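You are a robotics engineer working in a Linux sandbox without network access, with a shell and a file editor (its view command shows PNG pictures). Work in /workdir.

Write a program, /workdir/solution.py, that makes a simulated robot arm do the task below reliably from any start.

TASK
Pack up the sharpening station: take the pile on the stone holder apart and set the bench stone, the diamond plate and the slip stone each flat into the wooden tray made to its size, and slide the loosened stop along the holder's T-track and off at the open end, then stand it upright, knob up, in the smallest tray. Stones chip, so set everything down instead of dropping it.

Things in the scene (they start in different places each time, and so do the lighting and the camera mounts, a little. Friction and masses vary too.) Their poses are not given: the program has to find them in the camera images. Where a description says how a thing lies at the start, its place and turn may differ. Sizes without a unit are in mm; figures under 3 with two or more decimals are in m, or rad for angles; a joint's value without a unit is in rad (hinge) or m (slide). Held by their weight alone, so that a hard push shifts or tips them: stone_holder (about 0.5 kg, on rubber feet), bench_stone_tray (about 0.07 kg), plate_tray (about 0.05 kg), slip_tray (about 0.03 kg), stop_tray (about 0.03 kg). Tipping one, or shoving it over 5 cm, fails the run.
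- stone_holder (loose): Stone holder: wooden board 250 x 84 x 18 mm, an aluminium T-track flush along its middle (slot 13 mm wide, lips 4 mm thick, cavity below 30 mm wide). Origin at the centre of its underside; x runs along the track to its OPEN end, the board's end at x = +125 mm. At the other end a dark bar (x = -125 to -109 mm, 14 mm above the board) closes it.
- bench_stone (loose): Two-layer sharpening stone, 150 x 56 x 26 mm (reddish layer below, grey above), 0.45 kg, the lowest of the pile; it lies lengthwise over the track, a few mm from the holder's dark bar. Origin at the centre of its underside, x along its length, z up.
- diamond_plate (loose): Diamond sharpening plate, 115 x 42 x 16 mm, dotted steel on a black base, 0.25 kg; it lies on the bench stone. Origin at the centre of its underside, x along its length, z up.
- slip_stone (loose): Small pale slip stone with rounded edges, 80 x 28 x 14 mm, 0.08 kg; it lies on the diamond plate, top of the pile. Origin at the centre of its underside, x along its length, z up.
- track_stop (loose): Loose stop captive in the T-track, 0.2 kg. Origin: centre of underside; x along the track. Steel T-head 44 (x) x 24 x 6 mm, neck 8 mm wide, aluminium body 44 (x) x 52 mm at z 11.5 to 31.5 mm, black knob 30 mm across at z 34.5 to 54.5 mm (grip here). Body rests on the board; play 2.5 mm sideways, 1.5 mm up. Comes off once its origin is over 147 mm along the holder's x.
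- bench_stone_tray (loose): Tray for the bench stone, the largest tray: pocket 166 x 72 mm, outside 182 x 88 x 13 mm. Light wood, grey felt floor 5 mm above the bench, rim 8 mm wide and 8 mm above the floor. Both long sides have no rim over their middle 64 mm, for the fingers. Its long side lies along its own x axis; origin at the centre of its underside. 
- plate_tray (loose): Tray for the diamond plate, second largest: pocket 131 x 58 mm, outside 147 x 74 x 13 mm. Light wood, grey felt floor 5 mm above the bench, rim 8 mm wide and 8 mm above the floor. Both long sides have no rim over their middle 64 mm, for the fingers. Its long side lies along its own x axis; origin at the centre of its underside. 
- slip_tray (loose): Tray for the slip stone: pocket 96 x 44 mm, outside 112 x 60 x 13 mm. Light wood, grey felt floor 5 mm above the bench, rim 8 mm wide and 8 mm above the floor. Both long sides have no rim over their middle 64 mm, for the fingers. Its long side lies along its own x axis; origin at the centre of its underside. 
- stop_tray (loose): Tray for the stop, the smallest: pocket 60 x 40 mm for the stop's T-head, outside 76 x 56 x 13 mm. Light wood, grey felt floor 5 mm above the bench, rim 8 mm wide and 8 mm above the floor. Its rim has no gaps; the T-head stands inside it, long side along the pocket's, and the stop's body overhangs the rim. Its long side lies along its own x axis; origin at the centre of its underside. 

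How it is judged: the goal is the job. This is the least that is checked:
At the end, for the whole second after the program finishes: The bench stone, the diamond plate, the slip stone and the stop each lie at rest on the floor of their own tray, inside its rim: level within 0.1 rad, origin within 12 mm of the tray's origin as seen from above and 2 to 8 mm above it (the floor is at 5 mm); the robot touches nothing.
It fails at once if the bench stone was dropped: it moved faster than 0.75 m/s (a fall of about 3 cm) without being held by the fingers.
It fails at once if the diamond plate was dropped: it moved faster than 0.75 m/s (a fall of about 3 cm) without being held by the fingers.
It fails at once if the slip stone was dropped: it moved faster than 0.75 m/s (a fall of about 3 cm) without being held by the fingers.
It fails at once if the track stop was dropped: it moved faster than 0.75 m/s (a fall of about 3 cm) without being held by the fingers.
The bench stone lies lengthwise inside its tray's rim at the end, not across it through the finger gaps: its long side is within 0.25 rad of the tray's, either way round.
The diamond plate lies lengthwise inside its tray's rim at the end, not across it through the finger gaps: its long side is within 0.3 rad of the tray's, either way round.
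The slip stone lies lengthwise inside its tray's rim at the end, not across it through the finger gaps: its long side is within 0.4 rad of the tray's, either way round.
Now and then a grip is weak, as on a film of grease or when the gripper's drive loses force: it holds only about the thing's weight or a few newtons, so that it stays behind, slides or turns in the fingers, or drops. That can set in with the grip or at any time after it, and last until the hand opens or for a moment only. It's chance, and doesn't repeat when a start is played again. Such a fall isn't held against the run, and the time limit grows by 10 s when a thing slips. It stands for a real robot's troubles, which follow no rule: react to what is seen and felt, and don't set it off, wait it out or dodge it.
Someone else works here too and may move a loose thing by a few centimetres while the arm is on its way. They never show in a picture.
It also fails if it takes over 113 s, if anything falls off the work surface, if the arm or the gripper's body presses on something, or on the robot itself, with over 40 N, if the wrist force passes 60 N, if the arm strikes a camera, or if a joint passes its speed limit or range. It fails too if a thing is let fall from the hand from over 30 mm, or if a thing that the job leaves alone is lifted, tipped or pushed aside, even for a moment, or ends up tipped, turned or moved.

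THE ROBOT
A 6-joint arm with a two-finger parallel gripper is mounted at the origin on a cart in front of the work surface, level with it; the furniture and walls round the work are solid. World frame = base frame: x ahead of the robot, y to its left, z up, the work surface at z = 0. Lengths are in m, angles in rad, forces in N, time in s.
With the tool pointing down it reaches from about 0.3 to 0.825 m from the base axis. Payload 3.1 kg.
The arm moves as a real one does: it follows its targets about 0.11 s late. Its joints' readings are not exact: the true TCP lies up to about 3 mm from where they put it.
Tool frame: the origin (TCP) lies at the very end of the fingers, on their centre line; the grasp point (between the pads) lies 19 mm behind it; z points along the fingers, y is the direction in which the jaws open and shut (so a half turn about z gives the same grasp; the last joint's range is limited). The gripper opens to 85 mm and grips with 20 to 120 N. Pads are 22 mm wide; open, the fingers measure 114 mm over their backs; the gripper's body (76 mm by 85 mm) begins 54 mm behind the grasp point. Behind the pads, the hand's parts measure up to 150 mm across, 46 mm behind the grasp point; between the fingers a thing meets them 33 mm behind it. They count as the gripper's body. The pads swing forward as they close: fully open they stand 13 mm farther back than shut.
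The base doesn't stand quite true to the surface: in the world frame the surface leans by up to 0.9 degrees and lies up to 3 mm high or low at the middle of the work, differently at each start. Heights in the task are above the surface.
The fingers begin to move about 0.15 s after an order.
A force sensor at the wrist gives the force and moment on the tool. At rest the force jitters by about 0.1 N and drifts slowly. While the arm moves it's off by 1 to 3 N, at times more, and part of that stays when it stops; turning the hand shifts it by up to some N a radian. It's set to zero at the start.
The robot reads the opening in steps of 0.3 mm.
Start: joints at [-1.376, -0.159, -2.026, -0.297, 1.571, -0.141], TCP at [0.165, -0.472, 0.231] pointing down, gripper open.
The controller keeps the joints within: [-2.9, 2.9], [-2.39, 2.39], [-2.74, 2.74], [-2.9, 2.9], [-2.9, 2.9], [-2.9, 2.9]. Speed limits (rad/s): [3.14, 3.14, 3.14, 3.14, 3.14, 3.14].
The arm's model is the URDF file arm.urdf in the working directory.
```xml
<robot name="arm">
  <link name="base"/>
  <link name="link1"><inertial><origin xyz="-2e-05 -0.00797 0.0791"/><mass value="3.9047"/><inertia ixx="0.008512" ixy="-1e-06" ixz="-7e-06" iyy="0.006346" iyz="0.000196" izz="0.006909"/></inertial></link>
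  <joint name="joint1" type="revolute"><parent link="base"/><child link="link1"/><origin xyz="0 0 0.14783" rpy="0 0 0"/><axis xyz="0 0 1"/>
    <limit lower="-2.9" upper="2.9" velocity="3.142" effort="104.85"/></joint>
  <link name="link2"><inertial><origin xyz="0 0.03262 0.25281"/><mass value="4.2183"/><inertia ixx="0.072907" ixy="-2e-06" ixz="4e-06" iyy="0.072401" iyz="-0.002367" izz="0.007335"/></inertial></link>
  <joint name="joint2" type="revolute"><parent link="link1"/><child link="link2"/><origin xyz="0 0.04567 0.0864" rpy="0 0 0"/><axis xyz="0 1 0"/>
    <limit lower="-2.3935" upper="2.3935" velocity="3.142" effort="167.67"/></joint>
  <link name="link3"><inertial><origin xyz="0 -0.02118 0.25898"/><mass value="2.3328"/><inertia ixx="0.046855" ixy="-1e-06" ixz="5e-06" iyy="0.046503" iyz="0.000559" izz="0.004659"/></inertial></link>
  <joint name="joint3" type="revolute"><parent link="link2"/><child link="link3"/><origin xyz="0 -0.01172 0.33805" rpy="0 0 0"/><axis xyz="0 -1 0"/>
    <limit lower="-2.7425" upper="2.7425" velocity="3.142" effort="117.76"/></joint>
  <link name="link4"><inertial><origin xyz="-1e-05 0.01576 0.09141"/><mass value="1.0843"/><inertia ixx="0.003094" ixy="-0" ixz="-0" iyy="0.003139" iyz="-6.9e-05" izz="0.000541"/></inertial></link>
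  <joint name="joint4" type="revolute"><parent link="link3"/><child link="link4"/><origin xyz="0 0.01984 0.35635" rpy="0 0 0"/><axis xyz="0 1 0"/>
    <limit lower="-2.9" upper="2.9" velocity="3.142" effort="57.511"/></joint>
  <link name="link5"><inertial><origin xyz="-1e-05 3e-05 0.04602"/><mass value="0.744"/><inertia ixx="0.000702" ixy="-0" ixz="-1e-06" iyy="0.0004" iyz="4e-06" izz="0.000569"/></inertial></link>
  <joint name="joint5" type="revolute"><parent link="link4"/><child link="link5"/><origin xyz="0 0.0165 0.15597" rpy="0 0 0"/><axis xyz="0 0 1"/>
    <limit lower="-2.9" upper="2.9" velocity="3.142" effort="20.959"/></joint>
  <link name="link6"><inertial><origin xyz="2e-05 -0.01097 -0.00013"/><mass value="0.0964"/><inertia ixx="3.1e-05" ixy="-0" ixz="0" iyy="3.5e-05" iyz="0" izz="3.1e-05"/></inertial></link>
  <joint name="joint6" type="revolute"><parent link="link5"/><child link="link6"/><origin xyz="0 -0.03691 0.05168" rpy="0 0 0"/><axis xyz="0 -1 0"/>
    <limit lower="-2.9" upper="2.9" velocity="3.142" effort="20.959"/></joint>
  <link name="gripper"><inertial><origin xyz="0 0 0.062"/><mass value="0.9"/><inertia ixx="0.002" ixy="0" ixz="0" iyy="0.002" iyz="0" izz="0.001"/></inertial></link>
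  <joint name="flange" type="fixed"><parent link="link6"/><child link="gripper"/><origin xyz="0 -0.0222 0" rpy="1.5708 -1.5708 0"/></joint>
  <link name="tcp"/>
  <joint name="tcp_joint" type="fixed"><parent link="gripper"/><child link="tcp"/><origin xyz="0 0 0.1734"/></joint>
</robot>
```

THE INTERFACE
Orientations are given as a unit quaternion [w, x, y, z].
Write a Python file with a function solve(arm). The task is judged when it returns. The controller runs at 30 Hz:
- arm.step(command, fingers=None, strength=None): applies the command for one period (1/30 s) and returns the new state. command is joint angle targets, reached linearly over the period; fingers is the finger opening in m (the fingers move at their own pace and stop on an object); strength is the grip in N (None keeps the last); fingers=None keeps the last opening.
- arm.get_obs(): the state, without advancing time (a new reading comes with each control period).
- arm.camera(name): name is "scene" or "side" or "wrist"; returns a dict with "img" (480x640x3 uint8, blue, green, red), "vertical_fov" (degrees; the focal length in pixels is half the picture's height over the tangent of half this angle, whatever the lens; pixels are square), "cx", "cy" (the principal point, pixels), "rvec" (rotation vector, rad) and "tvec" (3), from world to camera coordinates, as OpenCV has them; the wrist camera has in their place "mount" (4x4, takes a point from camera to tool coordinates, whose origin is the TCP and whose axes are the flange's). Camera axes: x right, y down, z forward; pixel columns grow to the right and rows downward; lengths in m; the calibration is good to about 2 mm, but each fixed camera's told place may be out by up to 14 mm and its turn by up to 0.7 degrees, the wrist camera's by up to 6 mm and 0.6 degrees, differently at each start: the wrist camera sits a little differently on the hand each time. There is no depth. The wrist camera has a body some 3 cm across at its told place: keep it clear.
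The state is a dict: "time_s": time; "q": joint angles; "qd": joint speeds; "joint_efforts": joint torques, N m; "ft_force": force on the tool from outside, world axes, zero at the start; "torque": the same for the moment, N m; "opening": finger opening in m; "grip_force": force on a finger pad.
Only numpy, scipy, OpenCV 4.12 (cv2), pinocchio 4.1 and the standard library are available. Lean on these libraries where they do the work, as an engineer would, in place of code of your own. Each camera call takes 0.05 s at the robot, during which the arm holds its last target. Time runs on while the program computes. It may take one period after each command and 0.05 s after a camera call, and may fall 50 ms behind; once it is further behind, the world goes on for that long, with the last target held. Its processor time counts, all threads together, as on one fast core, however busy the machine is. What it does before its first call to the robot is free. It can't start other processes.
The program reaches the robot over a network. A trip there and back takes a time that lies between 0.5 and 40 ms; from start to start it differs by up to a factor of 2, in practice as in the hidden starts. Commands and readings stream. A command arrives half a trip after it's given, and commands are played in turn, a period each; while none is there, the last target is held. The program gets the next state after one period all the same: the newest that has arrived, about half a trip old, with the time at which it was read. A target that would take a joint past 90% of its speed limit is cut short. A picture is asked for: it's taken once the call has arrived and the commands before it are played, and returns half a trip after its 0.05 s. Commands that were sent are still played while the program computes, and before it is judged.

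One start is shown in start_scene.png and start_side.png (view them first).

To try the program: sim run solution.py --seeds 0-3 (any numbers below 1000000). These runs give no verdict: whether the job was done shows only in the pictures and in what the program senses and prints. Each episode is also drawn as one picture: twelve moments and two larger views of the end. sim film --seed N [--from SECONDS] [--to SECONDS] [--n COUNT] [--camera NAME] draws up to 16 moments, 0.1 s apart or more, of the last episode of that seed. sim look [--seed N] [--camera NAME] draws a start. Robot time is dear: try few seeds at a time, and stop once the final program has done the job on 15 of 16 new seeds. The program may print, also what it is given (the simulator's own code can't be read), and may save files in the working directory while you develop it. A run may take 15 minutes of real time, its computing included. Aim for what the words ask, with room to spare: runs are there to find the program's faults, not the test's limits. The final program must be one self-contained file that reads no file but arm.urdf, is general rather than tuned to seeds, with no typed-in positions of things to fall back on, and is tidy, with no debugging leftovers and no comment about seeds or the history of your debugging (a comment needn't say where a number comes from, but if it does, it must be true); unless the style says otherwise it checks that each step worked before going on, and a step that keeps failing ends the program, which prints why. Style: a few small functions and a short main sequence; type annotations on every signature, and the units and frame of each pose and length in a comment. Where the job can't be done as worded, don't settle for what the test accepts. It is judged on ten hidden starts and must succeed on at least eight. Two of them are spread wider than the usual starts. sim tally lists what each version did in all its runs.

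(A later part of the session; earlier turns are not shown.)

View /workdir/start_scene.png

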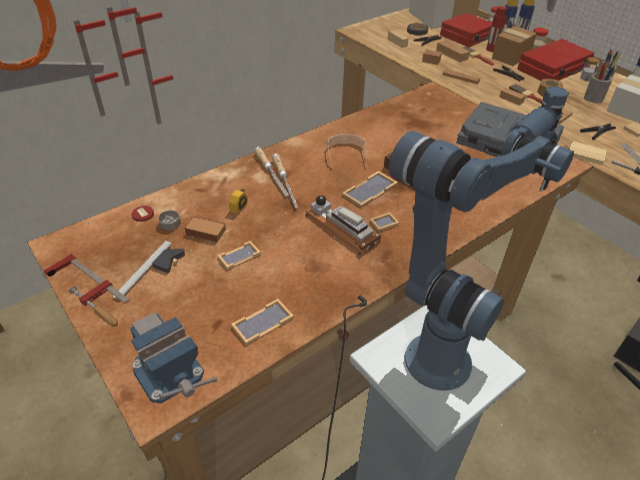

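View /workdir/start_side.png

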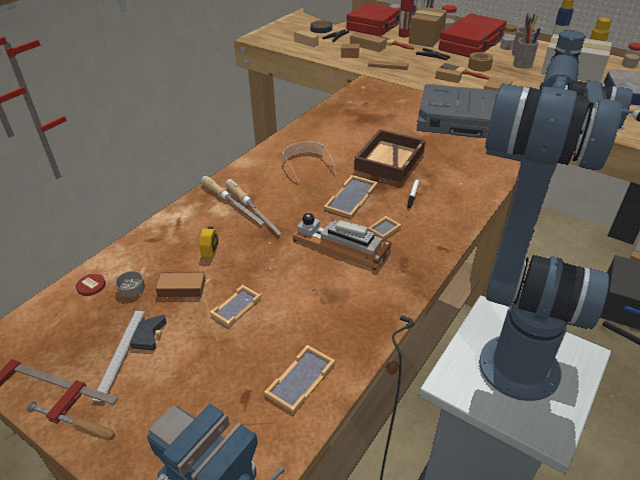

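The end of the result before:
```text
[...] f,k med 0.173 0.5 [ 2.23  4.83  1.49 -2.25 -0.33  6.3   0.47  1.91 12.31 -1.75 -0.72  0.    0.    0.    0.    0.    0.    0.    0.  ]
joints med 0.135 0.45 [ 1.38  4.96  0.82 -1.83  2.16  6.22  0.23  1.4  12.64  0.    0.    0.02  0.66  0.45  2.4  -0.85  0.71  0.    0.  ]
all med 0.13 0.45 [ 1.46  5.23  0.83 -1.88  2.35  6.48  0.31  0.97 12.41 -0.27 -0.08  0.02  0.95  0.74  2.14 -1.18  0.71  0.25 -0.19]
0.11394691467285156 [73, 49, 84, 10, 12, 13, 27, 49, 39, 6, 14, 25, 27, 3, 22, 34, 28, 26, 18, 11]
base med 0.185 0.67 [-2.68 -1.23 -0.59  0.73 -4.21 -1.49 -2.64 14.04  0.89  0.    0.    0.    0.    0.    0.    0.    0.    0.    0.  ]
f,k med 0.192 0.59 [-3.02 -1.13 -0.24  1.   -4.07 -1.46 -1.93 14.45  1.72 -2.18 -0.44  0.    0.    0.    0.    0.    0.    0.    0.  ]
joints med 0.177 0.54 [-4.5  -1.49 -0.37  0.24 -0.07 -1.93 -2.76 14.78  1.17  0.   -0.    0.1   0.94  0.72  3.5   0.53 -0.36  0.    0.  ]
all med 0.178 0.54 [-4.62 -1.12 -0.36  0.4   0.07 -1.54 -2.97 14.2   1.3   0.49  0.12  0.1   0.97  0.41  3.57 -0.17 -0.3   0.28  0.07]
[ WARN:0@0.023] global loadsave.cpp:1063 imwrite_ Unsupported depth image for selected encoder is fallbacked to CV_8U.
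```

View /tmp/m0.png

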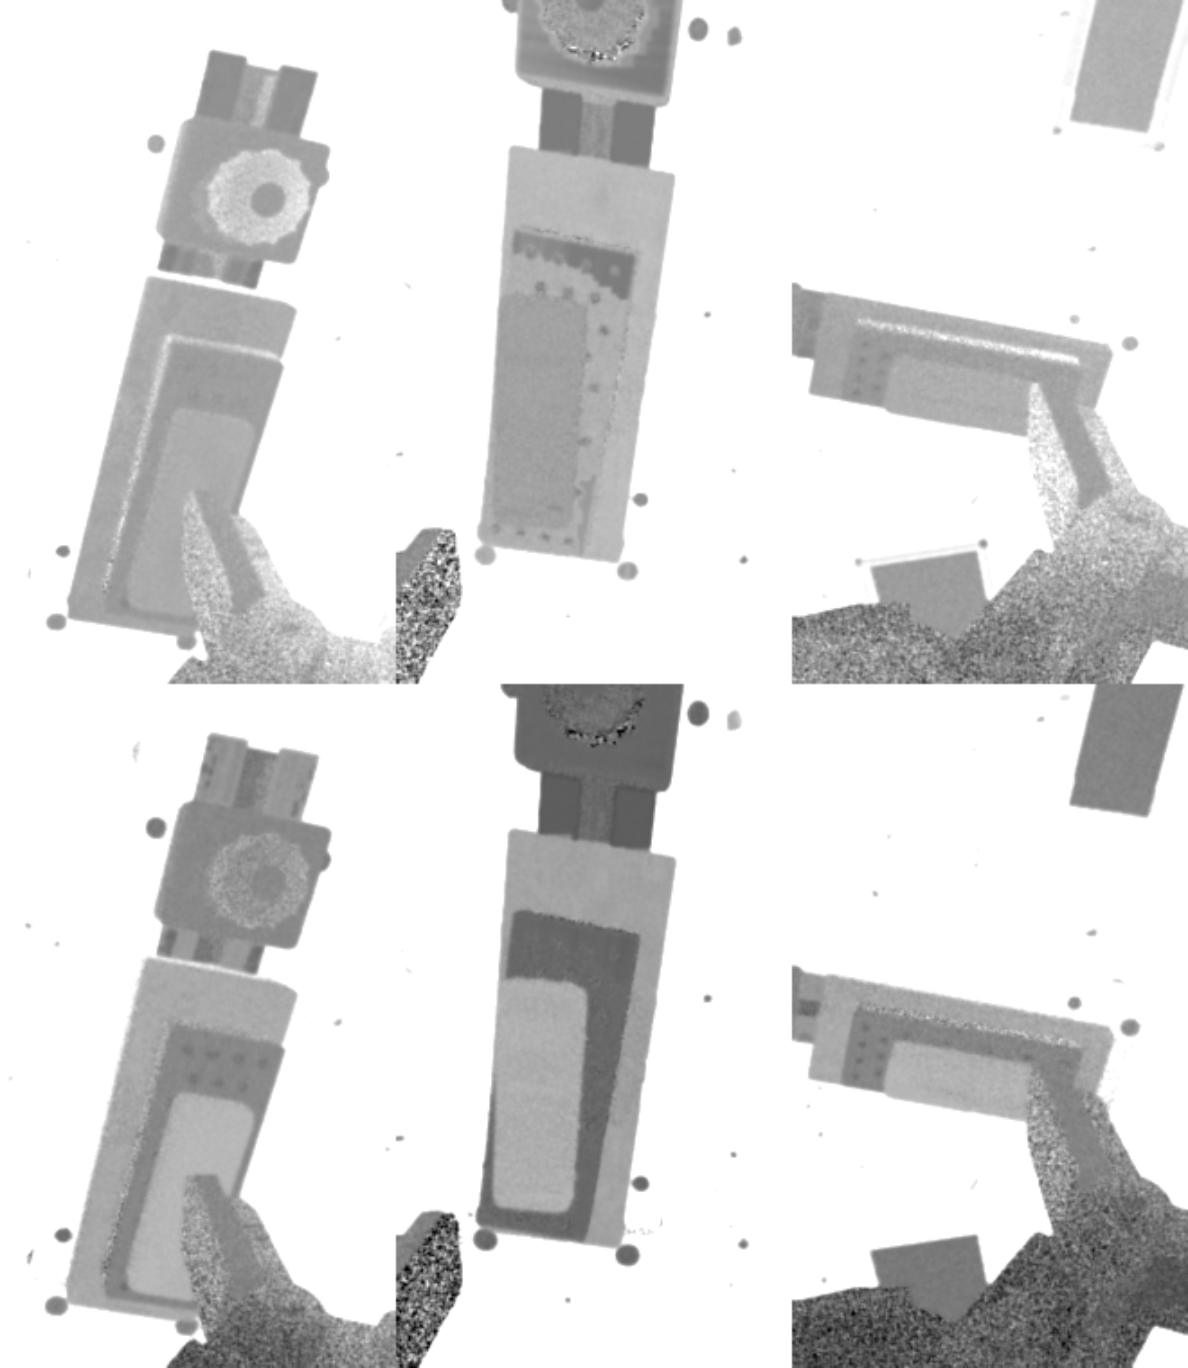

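```bash
cd /workdir; for s in $(seq 10 25); do sim look --seed $s --camera side; done >/tmp/l.txt; python3 -c "
import cv2,numpy as np,pickle
c=pickle.load(open('data/p1_0.pkl','rb'))[0][1][1]
f=240/np.tan(np.radians(c['vertical_fov'])/2);K=np.array([[f,0,c['cx']],[0,f,c['cy']],[0,0,1]])
R=cv2.Rodrigues(c['rvec'])[0];print(-R.T@c['tvec'])
G=np.array([[0,-.0025,.95],[-.0025,0,.65],[0,0,1]])
H=K@np.c_[R[:,:2],c['tvec']]@G
I=[cv2.warpPerspective(cv2.imread(l.split()[1]),H,(480,300),flags=cv2.INTER_LINEAR|cv2.WARP_INVERSE_MAP) for l in open('/tmp/l.txt')]
for i in I:
  for x in range(20,300,40):
    for y in range(20,480,40): cv2.circle(i,(y,x),1,(255,0,0),-1)
cv2.imwrite('/tmp/m0.png',np.vstack([np.hstack(I[i:i+4]) for i in range(0,16,4)]))"
```

View /tmp/m0.png

```text
[-0.05404298  0.82161012  0.94413954]
```

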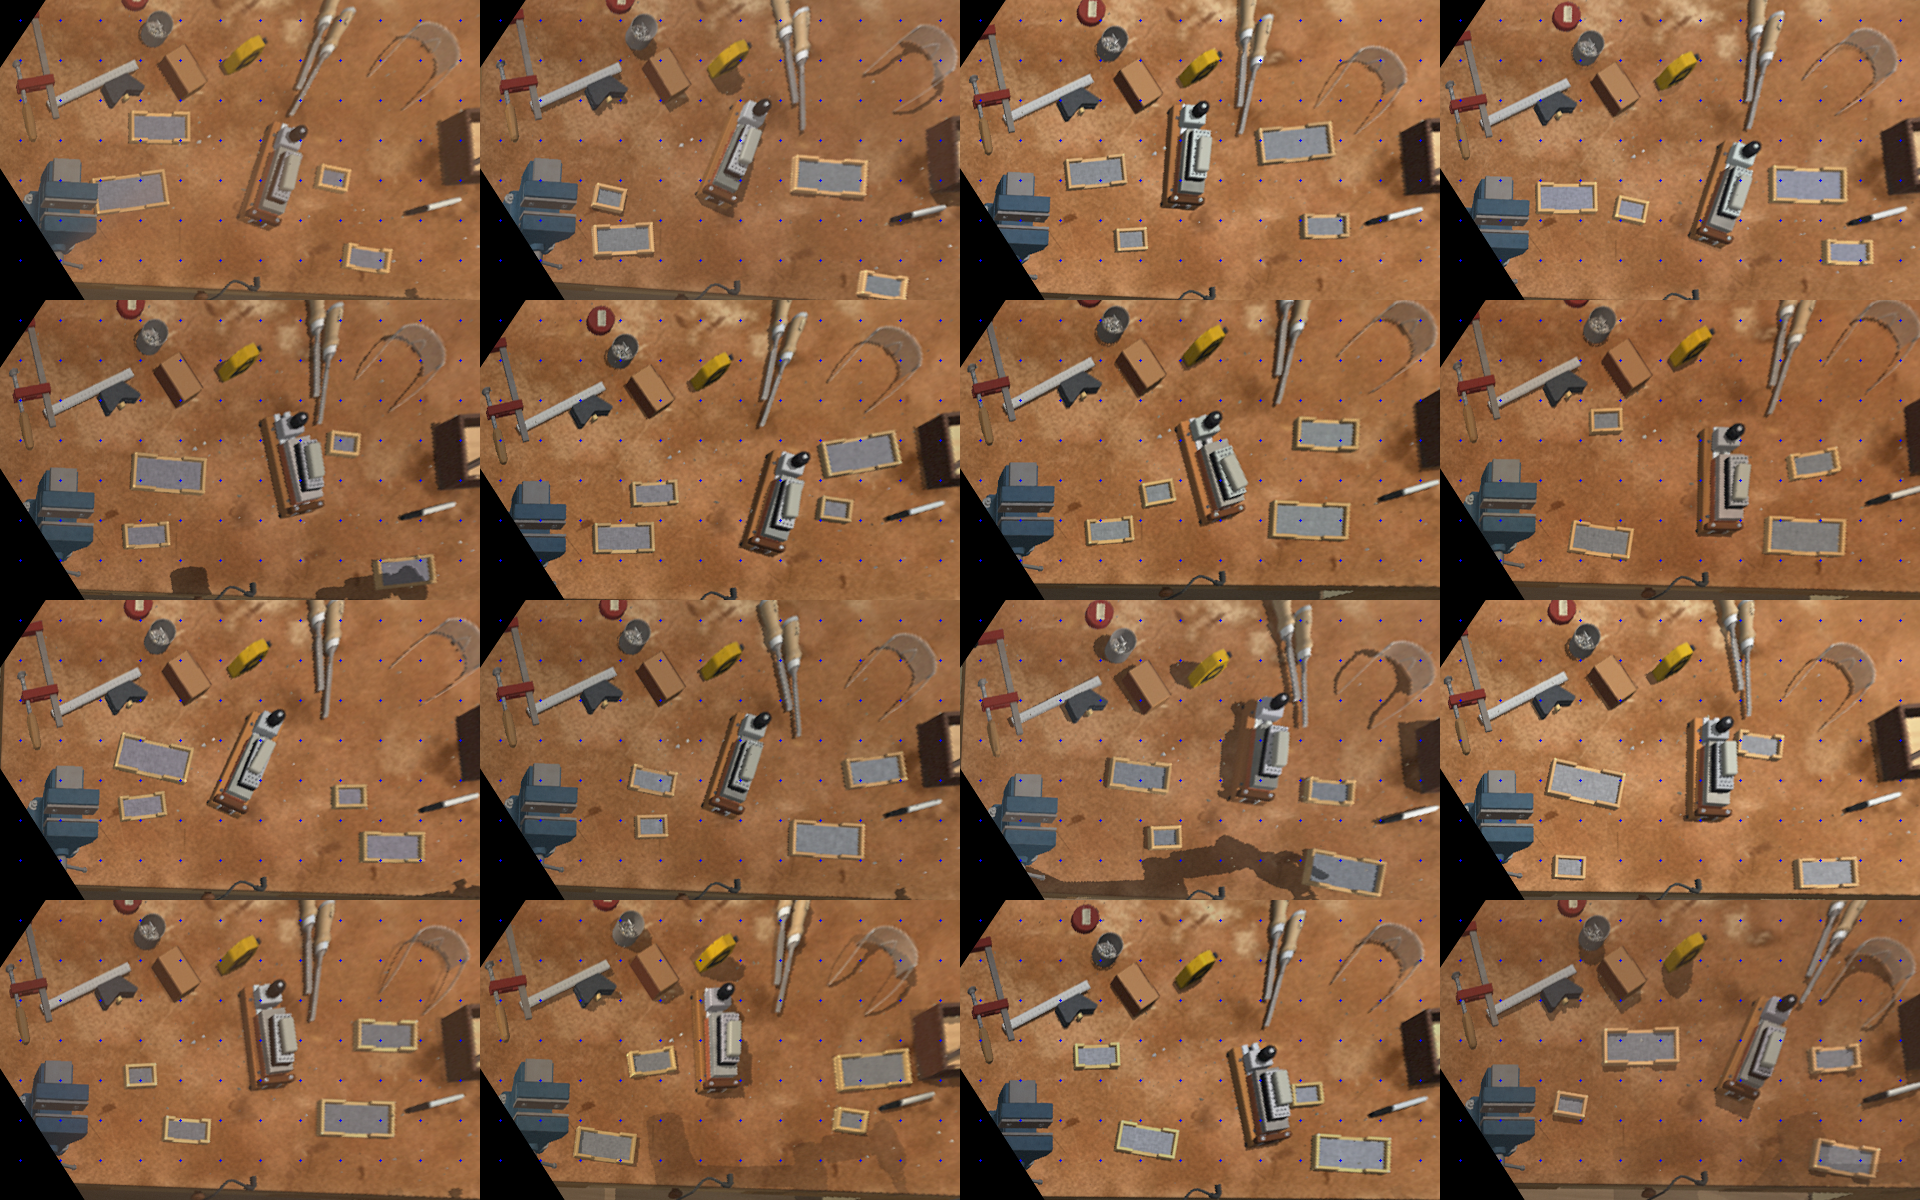

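```bash
cd /workdir; cat > dev/core.py <<'E'
"""Pack up the sharpening station: three stones and the track stop, each into its own tray.

Units are m, rad, N and s throughout. Frames:
  bench frame  the base frame, leaned and raised so that the work surface is z = 0;
  tool frame   origin at the TCP, z along the fingers, y across the jaws, camera on the +x side;
  own frame    a thing's origin (centre of its underside), x along its length, z up.
A Pose is [x, y, z, yaw] in the bench frame. For a thing it gives its own frame; for the hand it
gives the TCP, with the fingers pointing down and the tool's x axis at that yaw.
"""
from collections import deque
from dataclasses import dataclass
from itertools import combinations, product
from typing import Any, NamedTuple, Sequence

import cv2
import numpy as np
import pinocchio as pin
from scipy.optimize import least_squares
from scipy.spatial.transform import Rotation

Array = np.ndarray
Pose = np.ndarray
Box = tuple[tuple[float, float], ...]  # (low, high) along x, y and z, m, tool frame

RATE = 30             # control periods a second
OPEN = 0.085          # full opening of the jaws, m
GRIP = 60.0           # grip force, N
WRIST_RANGE = 2.75    # largest turn of the last joint that is planned, rad
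FLOOR = 0.005         # a tray's floor above the bench, m
BOARD = 0.018         # the holder's top above the bench, m
CARRY = 0.080         # a carried thing's underside above the bench, m
FOUND = 0.55          # least match score (0 to 1) that counts as seeing a thing


class Setback(Exception):
    """A step did not work; the message says why."""


# ---------------------------------------------------------------- what the things look like

@dataclass(frozen=True)
class Outline:
    """A level rectangle of visible edges, centred on a thing's z axis (m, own frame).

    `rise` and `fall` weigh a step up or down, going outward, in the picture's three channels:
    log green (brightness), log red/green and log green/blue. Shadows hardly alter the last two.
    """
    length: float
    width: float
    height: float
    rise: tuple[float, float, float]
    fall: tuple[float, float, float] = (0, 0, 0)
    skirt: float = 0.0   # the edge shows this much lower on a side that faces the camera
    cover: float = 0.9   # share of each side that is straight enough to use
    grey: bool = True    # the inside is grey rather than wood-coloured


@dataclass(frozen=True)
class Part:
    """A thing to be packed, and its tray. Lengths in m, own frame."""
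    name: str
    size: tuple[float, float, float]
    shape: tuple[Outline, ...]
    grip_width: float
    grip_height: float            # the TCP above the underside while it is held
    start_height: float           # the underside above the bench at the start
    foot: tuple[float, float]     # length and width of what stands in the tray
    pocket: tuple[float, float]   # length and width of the tray's pocket

    @property
    def rim(self) -> tuple[Outline, ...]:
        return (Outline(self.pocket[0] + 0.016, self.pocket[1] + 0.016, 0.013, (0, 20, 0),
                        skirt=0.013, grey=False),)

    @property
    def tray(self) -> tuple[Outline, ...]:
        return (Outline(*self.pocket, FLOOR, (0, 0, 12), skirt=-0.008), *self.rim)


SLIP = Part("slip stone", (0.080, 0.028, 0.014),
            (Outline(0.080, 0.028, 0.011, (0, 0, 25), (3, 0, 25), skirt=0.008, cover=0.8),),
            0.028, 0.0035, BOARD + 0.042, (0.080, 0.028), (0.096, 0.044))
PLATE = Part("diamond plate", (0.115, 0.042, 0.016),
             (Outline(0.114, 0.041, 0.016, (0, 0, 10), (5, 0, 10)),),
             0.042, 0.0025, BOARD + 0.026, (0.115, 0.042), (0.131, 0.058))
STONE = Part("bench stone", (0.150, 0.056, 0.026),
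             (Outline(0.150, 0.056, 0.026, (0, 0, 20), (2, 0, 20), skirt=0.012),),
             0.056, 0.004, BOARD, (0.150, 0.056), (0.166, 0.072))
STOP = Part("stop", (0.044, 0.052, 0.0545),
            (Outline(0.044, 0.052, 0.030, (0, 0, 10), (3, 0, 0), skirt=0.017, cover=0.8),
             Outline(0.028, 0.028, 0.052, (3, 0, 0), skirt=0.017, cover=0.4, grey=False)),
            0.030, 0.0355, BOARD - 0.0115, (0.044, 0.024), (0.060, 0.040))
PARTS = (SLIP, PLATE, STONE, STOP)
TRACK = (Outline(0.234, 0.037, BOARD, (0, 0, 12), cover=0.95),)  # from the dark bar to the open end


# ---------------------------------------------------------------- geometry

def frame(position: Sequence[float], rotation_vector: Sequence[float]) -> Array:
    """4x4 transform from a position (m) and a rotation vector (rad)."""
    return pin.SE3(pin.exp3(np.array(rotation_vector, float)), np.array(position, float)).homogeneous


def shifted(pose: Pose, x: float = 0.0, y: float = 0.0, z: float = 0.0, yaw: float = 0.0) -> Pose:
    """The pose moved along its own heading (x), to its left (y) and up (z), m, and turned, rad."""
    c, s = np.cos(pose[3]), np.sin(pose[3])
    return pose + [c * x - s * y, s * x + c * y, z, yaw]


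def relative(pose: Pose, origin: Pose) -> Array:
    """[x, y, z, yaw] of a pose seen from another (m, rad), with the yaw taken either way round."""
    c, s = np.cos(origin[3]), np.sin(origin[3])
    x, y, z, yaw = pose - origin
    return np.array([c * x + s * y, c * y - s * x, z, (yaw + np.pi / 2) % np.pi - np.pi / 2])


def at_height(pose: Pose, z: float) -> Pose:
    """The pose at z m above the bench."""
    return np.array([pose[0], pose[1], z, pose[3]])


def corners(box: Box) -> Array:
    """The box's eight corners as homogeneous columns (m)."""
    return np.array(list(product(*box, [1.0]))).T


# ---------------------------------------------------------------- the robot

class Shot(NamedTuple):
    """A wrist picture as the camera gave it, with the joint angles (rad) it was taken at."""
    camera: dict[str, Any]
    q: Array


class Geometry:
    """The arm's kinematics and the camera's mount, with the errors found by calibration."""

    # Expected size of each error: mount shift (m) and turn (rad), bench height (m) and lean (rad),
    # joint offsets (rad).
    SPREAD = np.array([0.004] * 3 + [0.006] * 3 + [0.003, 0.01, 0.01] + [0.002] * 6)

    def __init__(self) -> None:
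        self.model = pin.buildModelFromUrdf("arm.urdf")
        self.data = self.model.createData()
        self.tcp = self.model.getFrameId("tcp")
        self.set_errors(np.zeros(len(self.SPREAD)))

    def set_errors(self, errors: Array) -> None:
        """Errors as listed at SPREAD; the bench's height is that 0.5 m ahead of the base."""
        self.mount_error = frame(errors[:3], errors[3:6])
        bench = frame([0.5, 0, errors[6]], [errors[7], errors[8], 0]) @ frame([-0.5, 0, 0], [0, 0, 0])
        self.bench_from_base = np.linalg.inv(bench)
        self.joint_offsets = errors[9:]

    def tool(self, q: Array) -> Array:
        """4x4, tool frame to bench frame, at the joint readings q."""
        pin.framesForwardKinematics(self.model, self.data, q + self.joint_offsets)
        return self.bench_from_base @ self.data.oMf[self.tcp].homogeneous

    def joints(self, pose: Pose, lean: float, q: Array) -> Array:
        """Joint angles near q for a hand pose, the fingers leaning forward by `lean` rad."""
        goal = frame(pose[:3], [0, 0, pose[3]]) @ frame([0] * 3, [np.pi, 0, 0]) @ frame([0] * 3, [0, lean, 0])
        for _ in range(30):
            error = pin.log6(pin.SE3(np.linalg.inv(self.tool(q)) @ goal)).vector
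            if np.linalg.norm(error) < 1e-5:
                if np.all(np.abs(q) < self.model.upperPositionLimit - 0.03):
                    return q
                break
            jacobian = pin.computeFrameJacobian(self.model, self.data, q + self.joint_offsets, self.tcp)
            q = q + np.clip(np.linalg.solve(jacobian, error), -0.3, 0.3)
        raise Setback(f"the arm cannot reach {pose.round(3)}")

    def camera(self, shot: Shot) -> Array:
        """4x4, camera frame to bench frame."""
        return self.tool(shot.q) @ shot.camera["mount"] @ self.mount_error

    def projection(self, shot: Shot) -> Array:
        """3x4, bench frame (m) to pixels."""
        camera = shot.camera
        focal = camera["img"].shape[0] / 2 / np.tan(np.radians(camera["vertical_fov"]) / 2)
        lens = np.array([[focal, 0, camera["cx"]], [0, focal, camera["cy"]], [0, 0, 1]])
        return lens @ np.linalg.inv(self.camera(shot))[:3]


class Robot:
    """Straight, force-guarded moves of the hand, and the fingers."""

    def __init__(self, arm: Any) -> None:
        self.geometry = Geometry()
        self.arm = arm
        self.state = arm.get_obs()
        self.q = np.array(self.state["q"])                      # joint targets, rad
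        self.forces = deque([self.state["ft_force"]], maxlen=3)  # latest wrist forces, N, world axes
        self.target = self.pose()                               # hand pose last ordered
        self.lean = 0.0                                         # its forward lean, rad
        self.held: Part | None = None

    def pose(self) -> Pose:
        """The hand's measured pose, with the yaw counted on through the last joint's range."""
        tool = self.geometry.tool(self.state["q"])
        rough = self.state["q"][0] - self.state["q"][5]
        yaw = rough + (np.arctan2(tool[1, 0], tool[0, 0]) - rough + np.pi) % (2 * np.pi) - np.pi
        return np.append(tool[:3, 3], yaw)

    def force(self) -> Array:
        """The wrist force (N, world axes) without single-sample spikes."""
        return np.median(self.forces, axis=0)

    def step(self, fingers: float | None = None) -> None:
        """One control period towards the joint targets; `fingers` is a new opening, m."""
        self.state = self.arm.step(self.q, fingers, GRIP)
        self.forces.append(self.state["ft_force"])
        if self.held and self.state["opening"] < self.held.grip_width - 0.006:
            self.held = None
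            raise Setback("it slipped out of the fingers")

    def aim(self, pose: Pose, lean: float = 0.0) -> None:
        """One control period towards a hand pose close to the last."""
        self.q = self.geometry.joints(pose, lean, self.q)
        self.target, self.lean = pose, lean
        self.step()

    def settle(self, tolerance: float = 0.001) -> None:
        """Wait until the TCP is within `tolerance` m of its target and nearly still."""
        for _ in range(RATE):
            self.step()
            if (np.linalg.norm((self.pose() - self.target)[:3]) < tolerance
                    and np.abs(self.state["qd"]).max() < 15 * tolerance):
                return

    def move(self, goal: Pose, speed: float = 0.28, limit: float = 20.0, lean: float = 0.0) -> None:
        """Go straight to a hand pose at a mean `speed` m/s; stop if the force changes by `limit` N."""
        start, start_lean, rest = self.target, self.lean, self.force()
        distance = np.linalg.norm((goal - start)[:3])
        turn = np.abs(self.geometry.joints(goal, lean, self.q) - self.q).max()
        steps = int(RATE * max(distance / speed, turn / 1.2, 2.2 * np.sqrt(distance), 0.2))
        for t in np.arange(1, steps + 1) / steps:
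            share = t ** 3 * (10 - 15 * t + 6 * t * t)
            self.aim(start + share * (goal - start), start_lean + share * (lean - start_lean))
            if np.linalg.norm(self.force() - rest) > limit:
                self.aim(self.pose(), self.lean)
                raise Setback("the hand met something on its way")

    def lower(self, lowest: float, speed: float = 0.015, touch: float = 3.5) -> float:
        """Go down at `speed` m/s until pushed up by `touch` N; gives the TCP's height there, m."""
        rest = self.force()[2]
        while self.force()[2] - rest < touch:
            if self.target[2] < lowest:
                raise Setback("nothing was felt under the hand")
            self.aim(shifted(self.target, z=-speed / RATE))
        self.aim(at_height(self.target, self.pose()[2]))
        return self.target[2]

    def set_fingers(self, opening: float) -> None:
        """Order an opening (m) and wait until the fingers have stopped."""
        seen = deque(maxlen=4)
        for count in range(2 * RATE):
            self.step(opening)
            seen.append(self.state["opening"])
            if count > 0.35 * RATE and np.ptp(seen) < 0.0004:
                return

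    def shoot(self) -> Shot:
        """A wrist picture, taken once the arm is nearly still."""
        self.settle(0.003)
        before = self.state["q"]
        camera = self.arm.camera("wrist")
        self.state = self.arm.get_obs()
        return Shot(camera, (before + self.state["q"]) / 2)


# ---------------------------------------------------------------- calibration

def onto_bench(projection: Array, pixels: Array) -> Array:
    """Where the pixels' rays meet the bench: rows of x, y (m, bench frame)."""
    return cv2.perspectiveTransform(pixels[None], np.linalg.inv(projection[:, [0, 1, 3]]))[0]


def grain_map(shot: Shot, to_pixels: Array) -> tuple[Array, Array]:
    """The bench's grain as seen from above, and where that is bare, lit wood."""
    blue, green, red = cv2.split(shot.camera["img"].astype(np.float32) + 4)
    wood = (red > 1.25 * green) & (green > 1.15 * blue)
    wood &= red > 0.7 * np.median(red[wood])
    grain, wood = (cv2.warpPerspective(layer, to_pixels, (520, 880), flags=cv2.INTER_LINEAR | cv2.WARP_INVERSE_MAP)
                   for layer in (np.log(green), wood.astype(np.float32)))
    grain = cv2.GaussianBlur(grain, (0, 0), 0.8) - cv2.GaussianBlur(grain, (0, 0), 4)
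    return grain, cv2.blur(wood, (44, 44)) > 0.97


def peak(scores: Array) -> tuple[float, Array]:
    """A map's highest score and its (column, row), to a fraction of a cell."""
    _, best, _, (column, row) = cv2.minMaxLoc(scores)
    place = np.array([column, row], float)
    for axis, line in enumerate((scores[row, max(column - 1, 0):column + 2], scores[max(row - 1, 0):row + 2, column])):
        if len(line) == 3:
            place[axis] += 0.5 * (line[2] - line[0]) / (2 * best - line[0] - line[2] + 1e-9)
    return best, place


def match_grain(first: tuple[Array, Array], second: tuple[Array, Array]) -> Array:
    """Pairs of map cells, shape (n, 2, 2), that show the same spot in two grain maps."""
    half, reach, pairs = 16, 20, []
    both, edge = first[1] & second[1], half + reach
    for row, column in product(range(edge, both.shape[0] - edge, 30), range(edge, both.shape[1] - edge, 30)):
        if both[row, column]:
            patch = first[0][row - half:row + half + 1, column - half:column + half + 1]
            area = second[0][row - edge:row + edge + 1, column - edge:column + edge + 1]
            score, place = peak(cv2.matchTemplate(area, patch, cv2.TM_CCOEFF_NORMED))
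            if score > 0.7:
                pairs.append([(column, row), place + (column - reach, row - reach)])
    return np.array(pairs, float)


def calibrate(geometry: Geometry, shots: list[Shot]) -> None:
    """Fit the mount, the bench plane and the joint offsets so that all shots agree on the grain."""
    cells = np.array([[0.00125, 0, 0.2], [0, 0.00125, -0.55], [0, 0, 0], [0, 0, 1]])  # to bench frame, m
    warps = [geometry.projection(shot) @ cells for shot in shots]
    maps = [grain_map(shot, warp) for shot, warp in zip(shots, warps)]
    matches = [(i, j, cv2.perspectiveTransform(pairs[None, :, 0], warps[i])[0],
                cv2.perspectiveTransform(pairs[None, :, 1], warps[j])[0])
               for i, j in combinations(range(len(shots)), 2) if len(pairs := match_grain(maps[i], maps[j]))]

    def misfit(scaled_errors: Array) -> Array:
        """Disagreements in mm, then the errors as shares of their expected size."""
        geometry.set_errors(scaled_errors * geometry.SPREAD)
        projections = [geometry.projection(shot) for shot in shots]
        gaps = [onto_bench(projections[i], a) - onto_bench(projections[j], b) for i, j, a, b in matches]
        return np.concatenate([1000 * gap.ravel() for gap in gaps] + [scaled_errors])

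    fit = least_squares(misfit, np.zeros(len(geometry.SPREAD)), loss="soft_l1", f_scale=0.5,
                        diff_step=None, ftol=1e-4, max_nfev=30)
    gaps = np.abs(misfit(fit.x))
    print("cal", len(gaps) // 2, np.median(gaps).round(2), (fit.x * geometry.SPREAD * 1000).round(1))  #DBG
    if len(gaps) < 200 or np.median(gaps) > 1.0:
        raise Setback("the wrist camera could not be calibrated")


# ---------------------------------------------------------------- finding things

class View(NamedTuple):
    """A picture made ready for matching."""
    channels: Array    # per pixel: the three channels of Outline, and 1 where the hand is not in the way
    projection: Array  # 3x4, bench frame (m) to pixels
    eye: Array         # the camera's position, m, bench frame


class Match(NamedTuple):
    score: float  # 0 to 1
    pose: Pose


def hand_boxes(opening: float, load: Part | None) -> list[Box]:
    """Boxes round the hand at this opening (m), and round what it holds."""
    inner, tip = opening / 2 - 0.002, 0.002 - 0.013 * (opening / OPEN) ** 2.5
    boxes = [((-0.04, 0.04), (-0.05, 0.05), (-0.10, -0.07))]
    for side in (-1, 1):
        boxes.append(((-0.013, 0.013), (side * inner, side * (inner + 0.018)), (-0.06, tip)))
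        boxes.append(((-0.02, 0.02), (side * (inner - 0.008), side * (inner + 0.04)), (-0.10, tip - 0.04)))
    if load:
        x, y = load.size[0] / 2 + 0.003, load.size[1] / 2 + 0.002
        boxes.append(((-x, x), (-y, y), (load.grip_height - load.size[2], load.grip_height)))
    return boxes


def make_view(geometry: Geometry, shot: Shot, hidden: list[Box]) -> View:
    """Prepare a shot, leaving out what lies behind the `hidden` boxes."""
    projection = geometry.projection(shot)
    blue, green, red = cv2.split(cv2.log(cv2.GaussianBlur(shot.camera["img"].astype(np.float32), (0, 0), 0.6) + 6))
    clear = np.ones_like(green)
    for box in hidden:
        pixels = projection @ geometry.tool(shot.q) @ corners(box)
        cv2.fillConvexPoly(clear, cv2.convexHull(np.int32(pixels[:2] / pixels[2]).T), 0)
    return View(cv2.merge([green, red - green, green - blue, clear]), projection, geometry.camera(shot)[:3, 3])


def side_evidence(view: View, outline: Outline, pose: Pose, side: int, cells: int, cell: float) -> Array:
    """Edge strength and visible length (m) of one side, summed along it, for each shift of the pose.

    Sides count quarter turns from the thing's +x end. The shifts lie on a square grid along the
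    thing's axes, `cells` steps of `cell` m each way.
    """
    reach, span = (outline.length, outline.width) if side % 2 == 0 else (outline.width, outline.length)
    edge = shifted(shifted(pose, yaw=side * np.pi / 2), x=reach / 2, z=outline.height)
    outward, along = np.array([np.cos(edge[3]), np.sin(edge[3]), 0]), np.array([-np.sin(edge[3]), np.cos(edge[3]), 0])
    if (view.eye - edge[:3]) @ outward > 0:
        edge[2] -= outline.skirt
    run, gap = int(span * outline.cover / 2 / cell), max(1, round(0.001 / cell))
    corner = edge[:3] - cell * ((cells + gap) * outward + (cells + run) * along)
    warp = view.projection @ np.vstack([np.column_stack([cell * outward, cell * along, corner]), [0, 0, 1]])
    strip = cv2.warpPerspective(view.channels, warp, (2 * (cells + gap) + 1, 2 * (cells + run) + 1),
                                flags=cv2.INTER_LINEAR | cv2.WARP_INVERSE_MAP)
    strip = cv2.blur(strip, (1, 2 * gap + 1))
    inside, outside = strip[:, :-2 * gap], strip[:, 2 * gap:]
    visible = (inside[..., 3] + outside[..., 3] > 1.99).astype(np.float32)
    change = outside - inside
    strength = (np.maximum(change, 0) @ np.float32([*outline.rise, 0])
                - np.minimum(change, 0) @ np.float32([*outline.fall, 0]))
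    strength *= visible / (1 + strength)
    if outline.grey:
        strength *= inside[..., 2] < 0.38
    sums = cv2.boxFilter(cv2.merge([strength, visible]), -1, (1, 2 * run + 1), normalize=False)
    return np.rot90(sums[run:run + 2 * cells + 1], -side) * cell


def best_shift(view: View, shape: Sequence[Outline], pose: Pose, radius: float, cell: float) -> Match:
    """The best match at the pose's yaw within `radius` m of it, on a grid of `cell` m."""
    cells, scores = int(np.ceil(radius / cell)), []
    for outline in shape:
        front, left, back, right = (side_evidence(view, outline, pose, side, cells, cell) for side in range(4))
        for group in (front + back, left + right) if outline.cover < 0.5 else (front + back, left, right):
            scores.append(group[..., 0] / (group[..., 1] + 0.002))
    score, place = peak(0.7 * np.mean(scores, axis=0) + 0.3 * np.min(scores, axis=0))
    return Match(score, shifted(pose, *((place - cells) * cell)))


def find(view: View, shape: Sequence[Outline], guess: Pose, radius: float, turn: float) -> Match:
    """The best match at the guess's height, within `radius` m and `turn` rad of it."""
    cell = float(np.clip(radius / 30, 0.0015, 0.004))
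    step = min(3 * cell / shape[0].length, 0.2)

    def sweep(pose: Pose, turns: Array, within: float, grid: float) -> list[Match]:
        matches = [best_shift(view, shape, shifted(pose, yaw=yaw), within, grid) for yaw in turns]
        return sorted(matches, key=lambda match: -match.score)

    count = np.ceil(turn / step)
    rough = sweep(guess, step * np.arange(-count, count + 1), radius, cell)
    near = max((sweep(match.pose, step * np.arange(-2, 3) / 3, 2 * cell, 0.001)[0] for match in rough[:3]),
               key=lambda match: match.score)
    return sweep(near.pose, step * np.arange(-3, 4) / 12, 0.0015, 0.0005)[0]
E
cat > dev/t1.py <<'E'
import sys,pickle,time; sys.path.insert(0,'dev')
from core import *
np.set_printoptions(precision=4,suppress=True,linewidth=170)
def draw(img,view,shape,m,col=(0,255,0),s=1):
    for o in shape:
        P=np.array([np.append(shifted(m.pose,a*o.length/2,b*o.width/2,o.height)[:3],1) for a,b in((1,1),(1,-1),(-1,-1),(-1,1))]).T
        p=view.projection@P; cv2.polylines(img,[np.int32(((p[:2]/p[2]).T+.5)*s*16-8)],True,col,1,cv2.LINE_AA,4)
    cv2.putText(img,'%.2f'%m.score,tuple(np.int32(p[:2,0]/p[2,0]*s).tolist()),0,.5,(255,0,0),1)
if __name__=='__main__':
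  ims=[]
  for f in ('data/p1_0.pkl','data/p1_1.pkl'):
    shots=[Shot(c,o['q']) for n,c,o in pickle.load(open(f,'rb'))[0] if n=='wrist']
    g=Geometry();t=time.process_time();calibrate(g,shots);print(time.process_time()-t)
    for k in (0,1,2):
        v=make_view(g,shots[k],hand_boxes(.085,None));im=shots[k].camera['img'].copy();im[v.channels[...,3]==0]//=2;im[...,0][v.channels[...,3]==0]+=80
        c=np.array([.48,[-.2,0,.22][k],0,0])
        for p in PARTS:
            t=time.process_time();m=find(v,p.tray,c,.25,np.pi/2);print(k,p.name,m,time.process_time()-t);draw(im,v,p.tray,m)
        t=time.process_time();m=find(v,STOP.shape,at_height(c,STOP.start_height),.3,np.pi/2);print(k,'STOP',m,time.process_time()-t);draw(im,v,STOP.shape,m,(0,0,255))
        ims.append(im)
  cv2.imwrite('/tmp/m0.png',np.vstack([np.hstack(ims[:3]),np.hstack(ims[3:])]))
E
python3 dev/t1.py
```

View /tmp/m0.png

```text
cal 733 0.14 [ 4.8 -1.6  0.6  2.2  0.   6.7  0.2  1.4 12.5 -0.   0.4  0.2  2.4 -0.5  0.3]
0.462850596
0 slip stone Match(score=0.5661854147911072, pose=array([ 0.4214, -0.2301,  0.    ,  1.4167])) 0.43684198899999993
0 diamond plate Match(score=0.23594321310520172, pose=array([ 0.4946, -0.0447,  0.    , -0.1985])) 0.22599110799999989
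0 bench stone Match(score=0.1265181005001068, pose=array([ 0.5151, -0.0532,  0.    ,  0.    ])) 0.2954864850000001
0 stop Match(score=0.6005702018737793, pose=array([ 0.5155, -0.3038,  0.    ,  1.7167])) 0.11363186400000025
0 STOP Match(score=0.48019513487815857, pose=array([ 0.6124, -0.0835,  0.0065, -0.1833])) 0.1303946189999996
1 slip stone Match(score=0.5461195111274719, pose=array([ 0.4214, -0.2299,  0.    ,  1.4167])) 0.16189705099999996
1 diamond plate Match(score=0.27180323004722595, pose=array([ 0.5153,  0.1531,  0.    , -1.3664])) 0.2230009749999997
1 bench stone Match(score=0.5934242606163025, pose=array([ 0.5066,  0.1689,  0.    , -1.3855])) 0.26913162300000026
1 stop Match(score=0.39017152786254883, pose=array([ 0.4187, -0.2479,  0.    ,  1.4   ])) 0.10079469900000015
1 STOP Match(score=0.4431937336921692, pose=array([ 0.6125, -0.0844,  0.0065, -0.2167])) 0.12613488900000025
2 slip stone Match(score=0.25341740250587463, pose=array([0.6067, 0.3585, 0.    , 1.5104])) 0.1602963919999998
2 diamond plate Match(score=0.6205151677131653, pose=array([ 0.6026,  0.3762,  0.    , -1.6641])) 0.2232636560000003
2 bench stone Match(score=0.5899676084518433, pose=array([ 0.5066,  0.1691,  0.    , -1.3855])) 0.26932899399999943
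2 stop Match(score=0.28952810168266296, pose=array([ 0.6068,  0.4213,  0.    , -0.1   ])) 0.10276751900000036
2 STOP Match(score=0.3987542986869812, pose=array([ 0.6127, -0.085 ,  0.0065, -0.1833])) 0.13063811099999967
cal 545 0.17 [-1.4  4.4  0.4 -0.6  0.  -1.8 -2.1 14.8  0.7  0.   0.4  0.1  2.8  0.2 -0.2]
0.6112276439999995
0 slip stone Match(score=0.3200635313987732, pose=array([ 0.5071, -0.3169,  0.    ,  1.4896])) 0.42550007300000026
0 diamond plate Match(score=0.20586159825325012, pose=array([ 0.6443, -0.2722,  0.    ,  1.5496])) 0.22502377600000045
0 bench stone Match(score=0.7143256664276123, pose=array([ 0.6406, -0.2921,  0.    ,  1.3976])) 0.3007841660000006
0 stop Match(score=0.6767383217811584, pose=array([ 0.5085, -0.2996,  0.    , -1.65  ])) 0.10803746100000033
0 STOP Match(score=0.4684275984764099, pose=array([ 0.6843,  0.021 ,  0.0065, -0.15  ])) 0.1326117809999996
1 slip stone Match(score=0.2436971664428711, pose=array([ 0.5384,  0.041 ,  0.    , -0.1667])) 0.16745541500000005
1 diamond plate Match(score=0.6658642888069153, pose=array([ 0.5889,  0.2075,  0.    , -1.4122])) 0.2252410169999992
1 bench stone Match(score=0.6640517711639404, pose=array([ 0.6404, -0.2918,  0.    ,  1.3976])) 0.2675301729999999
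1 stop Match(score=0.2572724521160126, pose=array([ 0.5082, -0.302 ,  0.    ,  1.1833])) 0.11341974400000066
1 STOP Match(score=0.4617112874984741, pose=array([ 0.6843,  0.0203,  0.0065, -0.05  ])) 0.12360439800000034
2 slip stone Match(score=0.1963900625705719, pose=array([0.2876, 0.3373, 0.    , 0.9896])) 0.15610473000000002
2 diamond plate Match(score=0.6951537728309631, pose=array([ 0.589 ,  0.2074,  0.    , -1.4122])) 0.22778036800000034
2 bench stone Match(score=0.24995984137058258, pose=array([0.2392, 0.3456, 0.    , 0.006 ])) 0.27590847600000057
2 stop Match(score=0.2263793796300888, pose=array([0.2929, 0.3598, 0.    , 0.0167])) 0.10386680899999945
2 STOP Match(score=0.43835437297821045, pose=array([ 0.6828,  0.0198,  0.0065, -0.0833])) 0.12538360799999992
```

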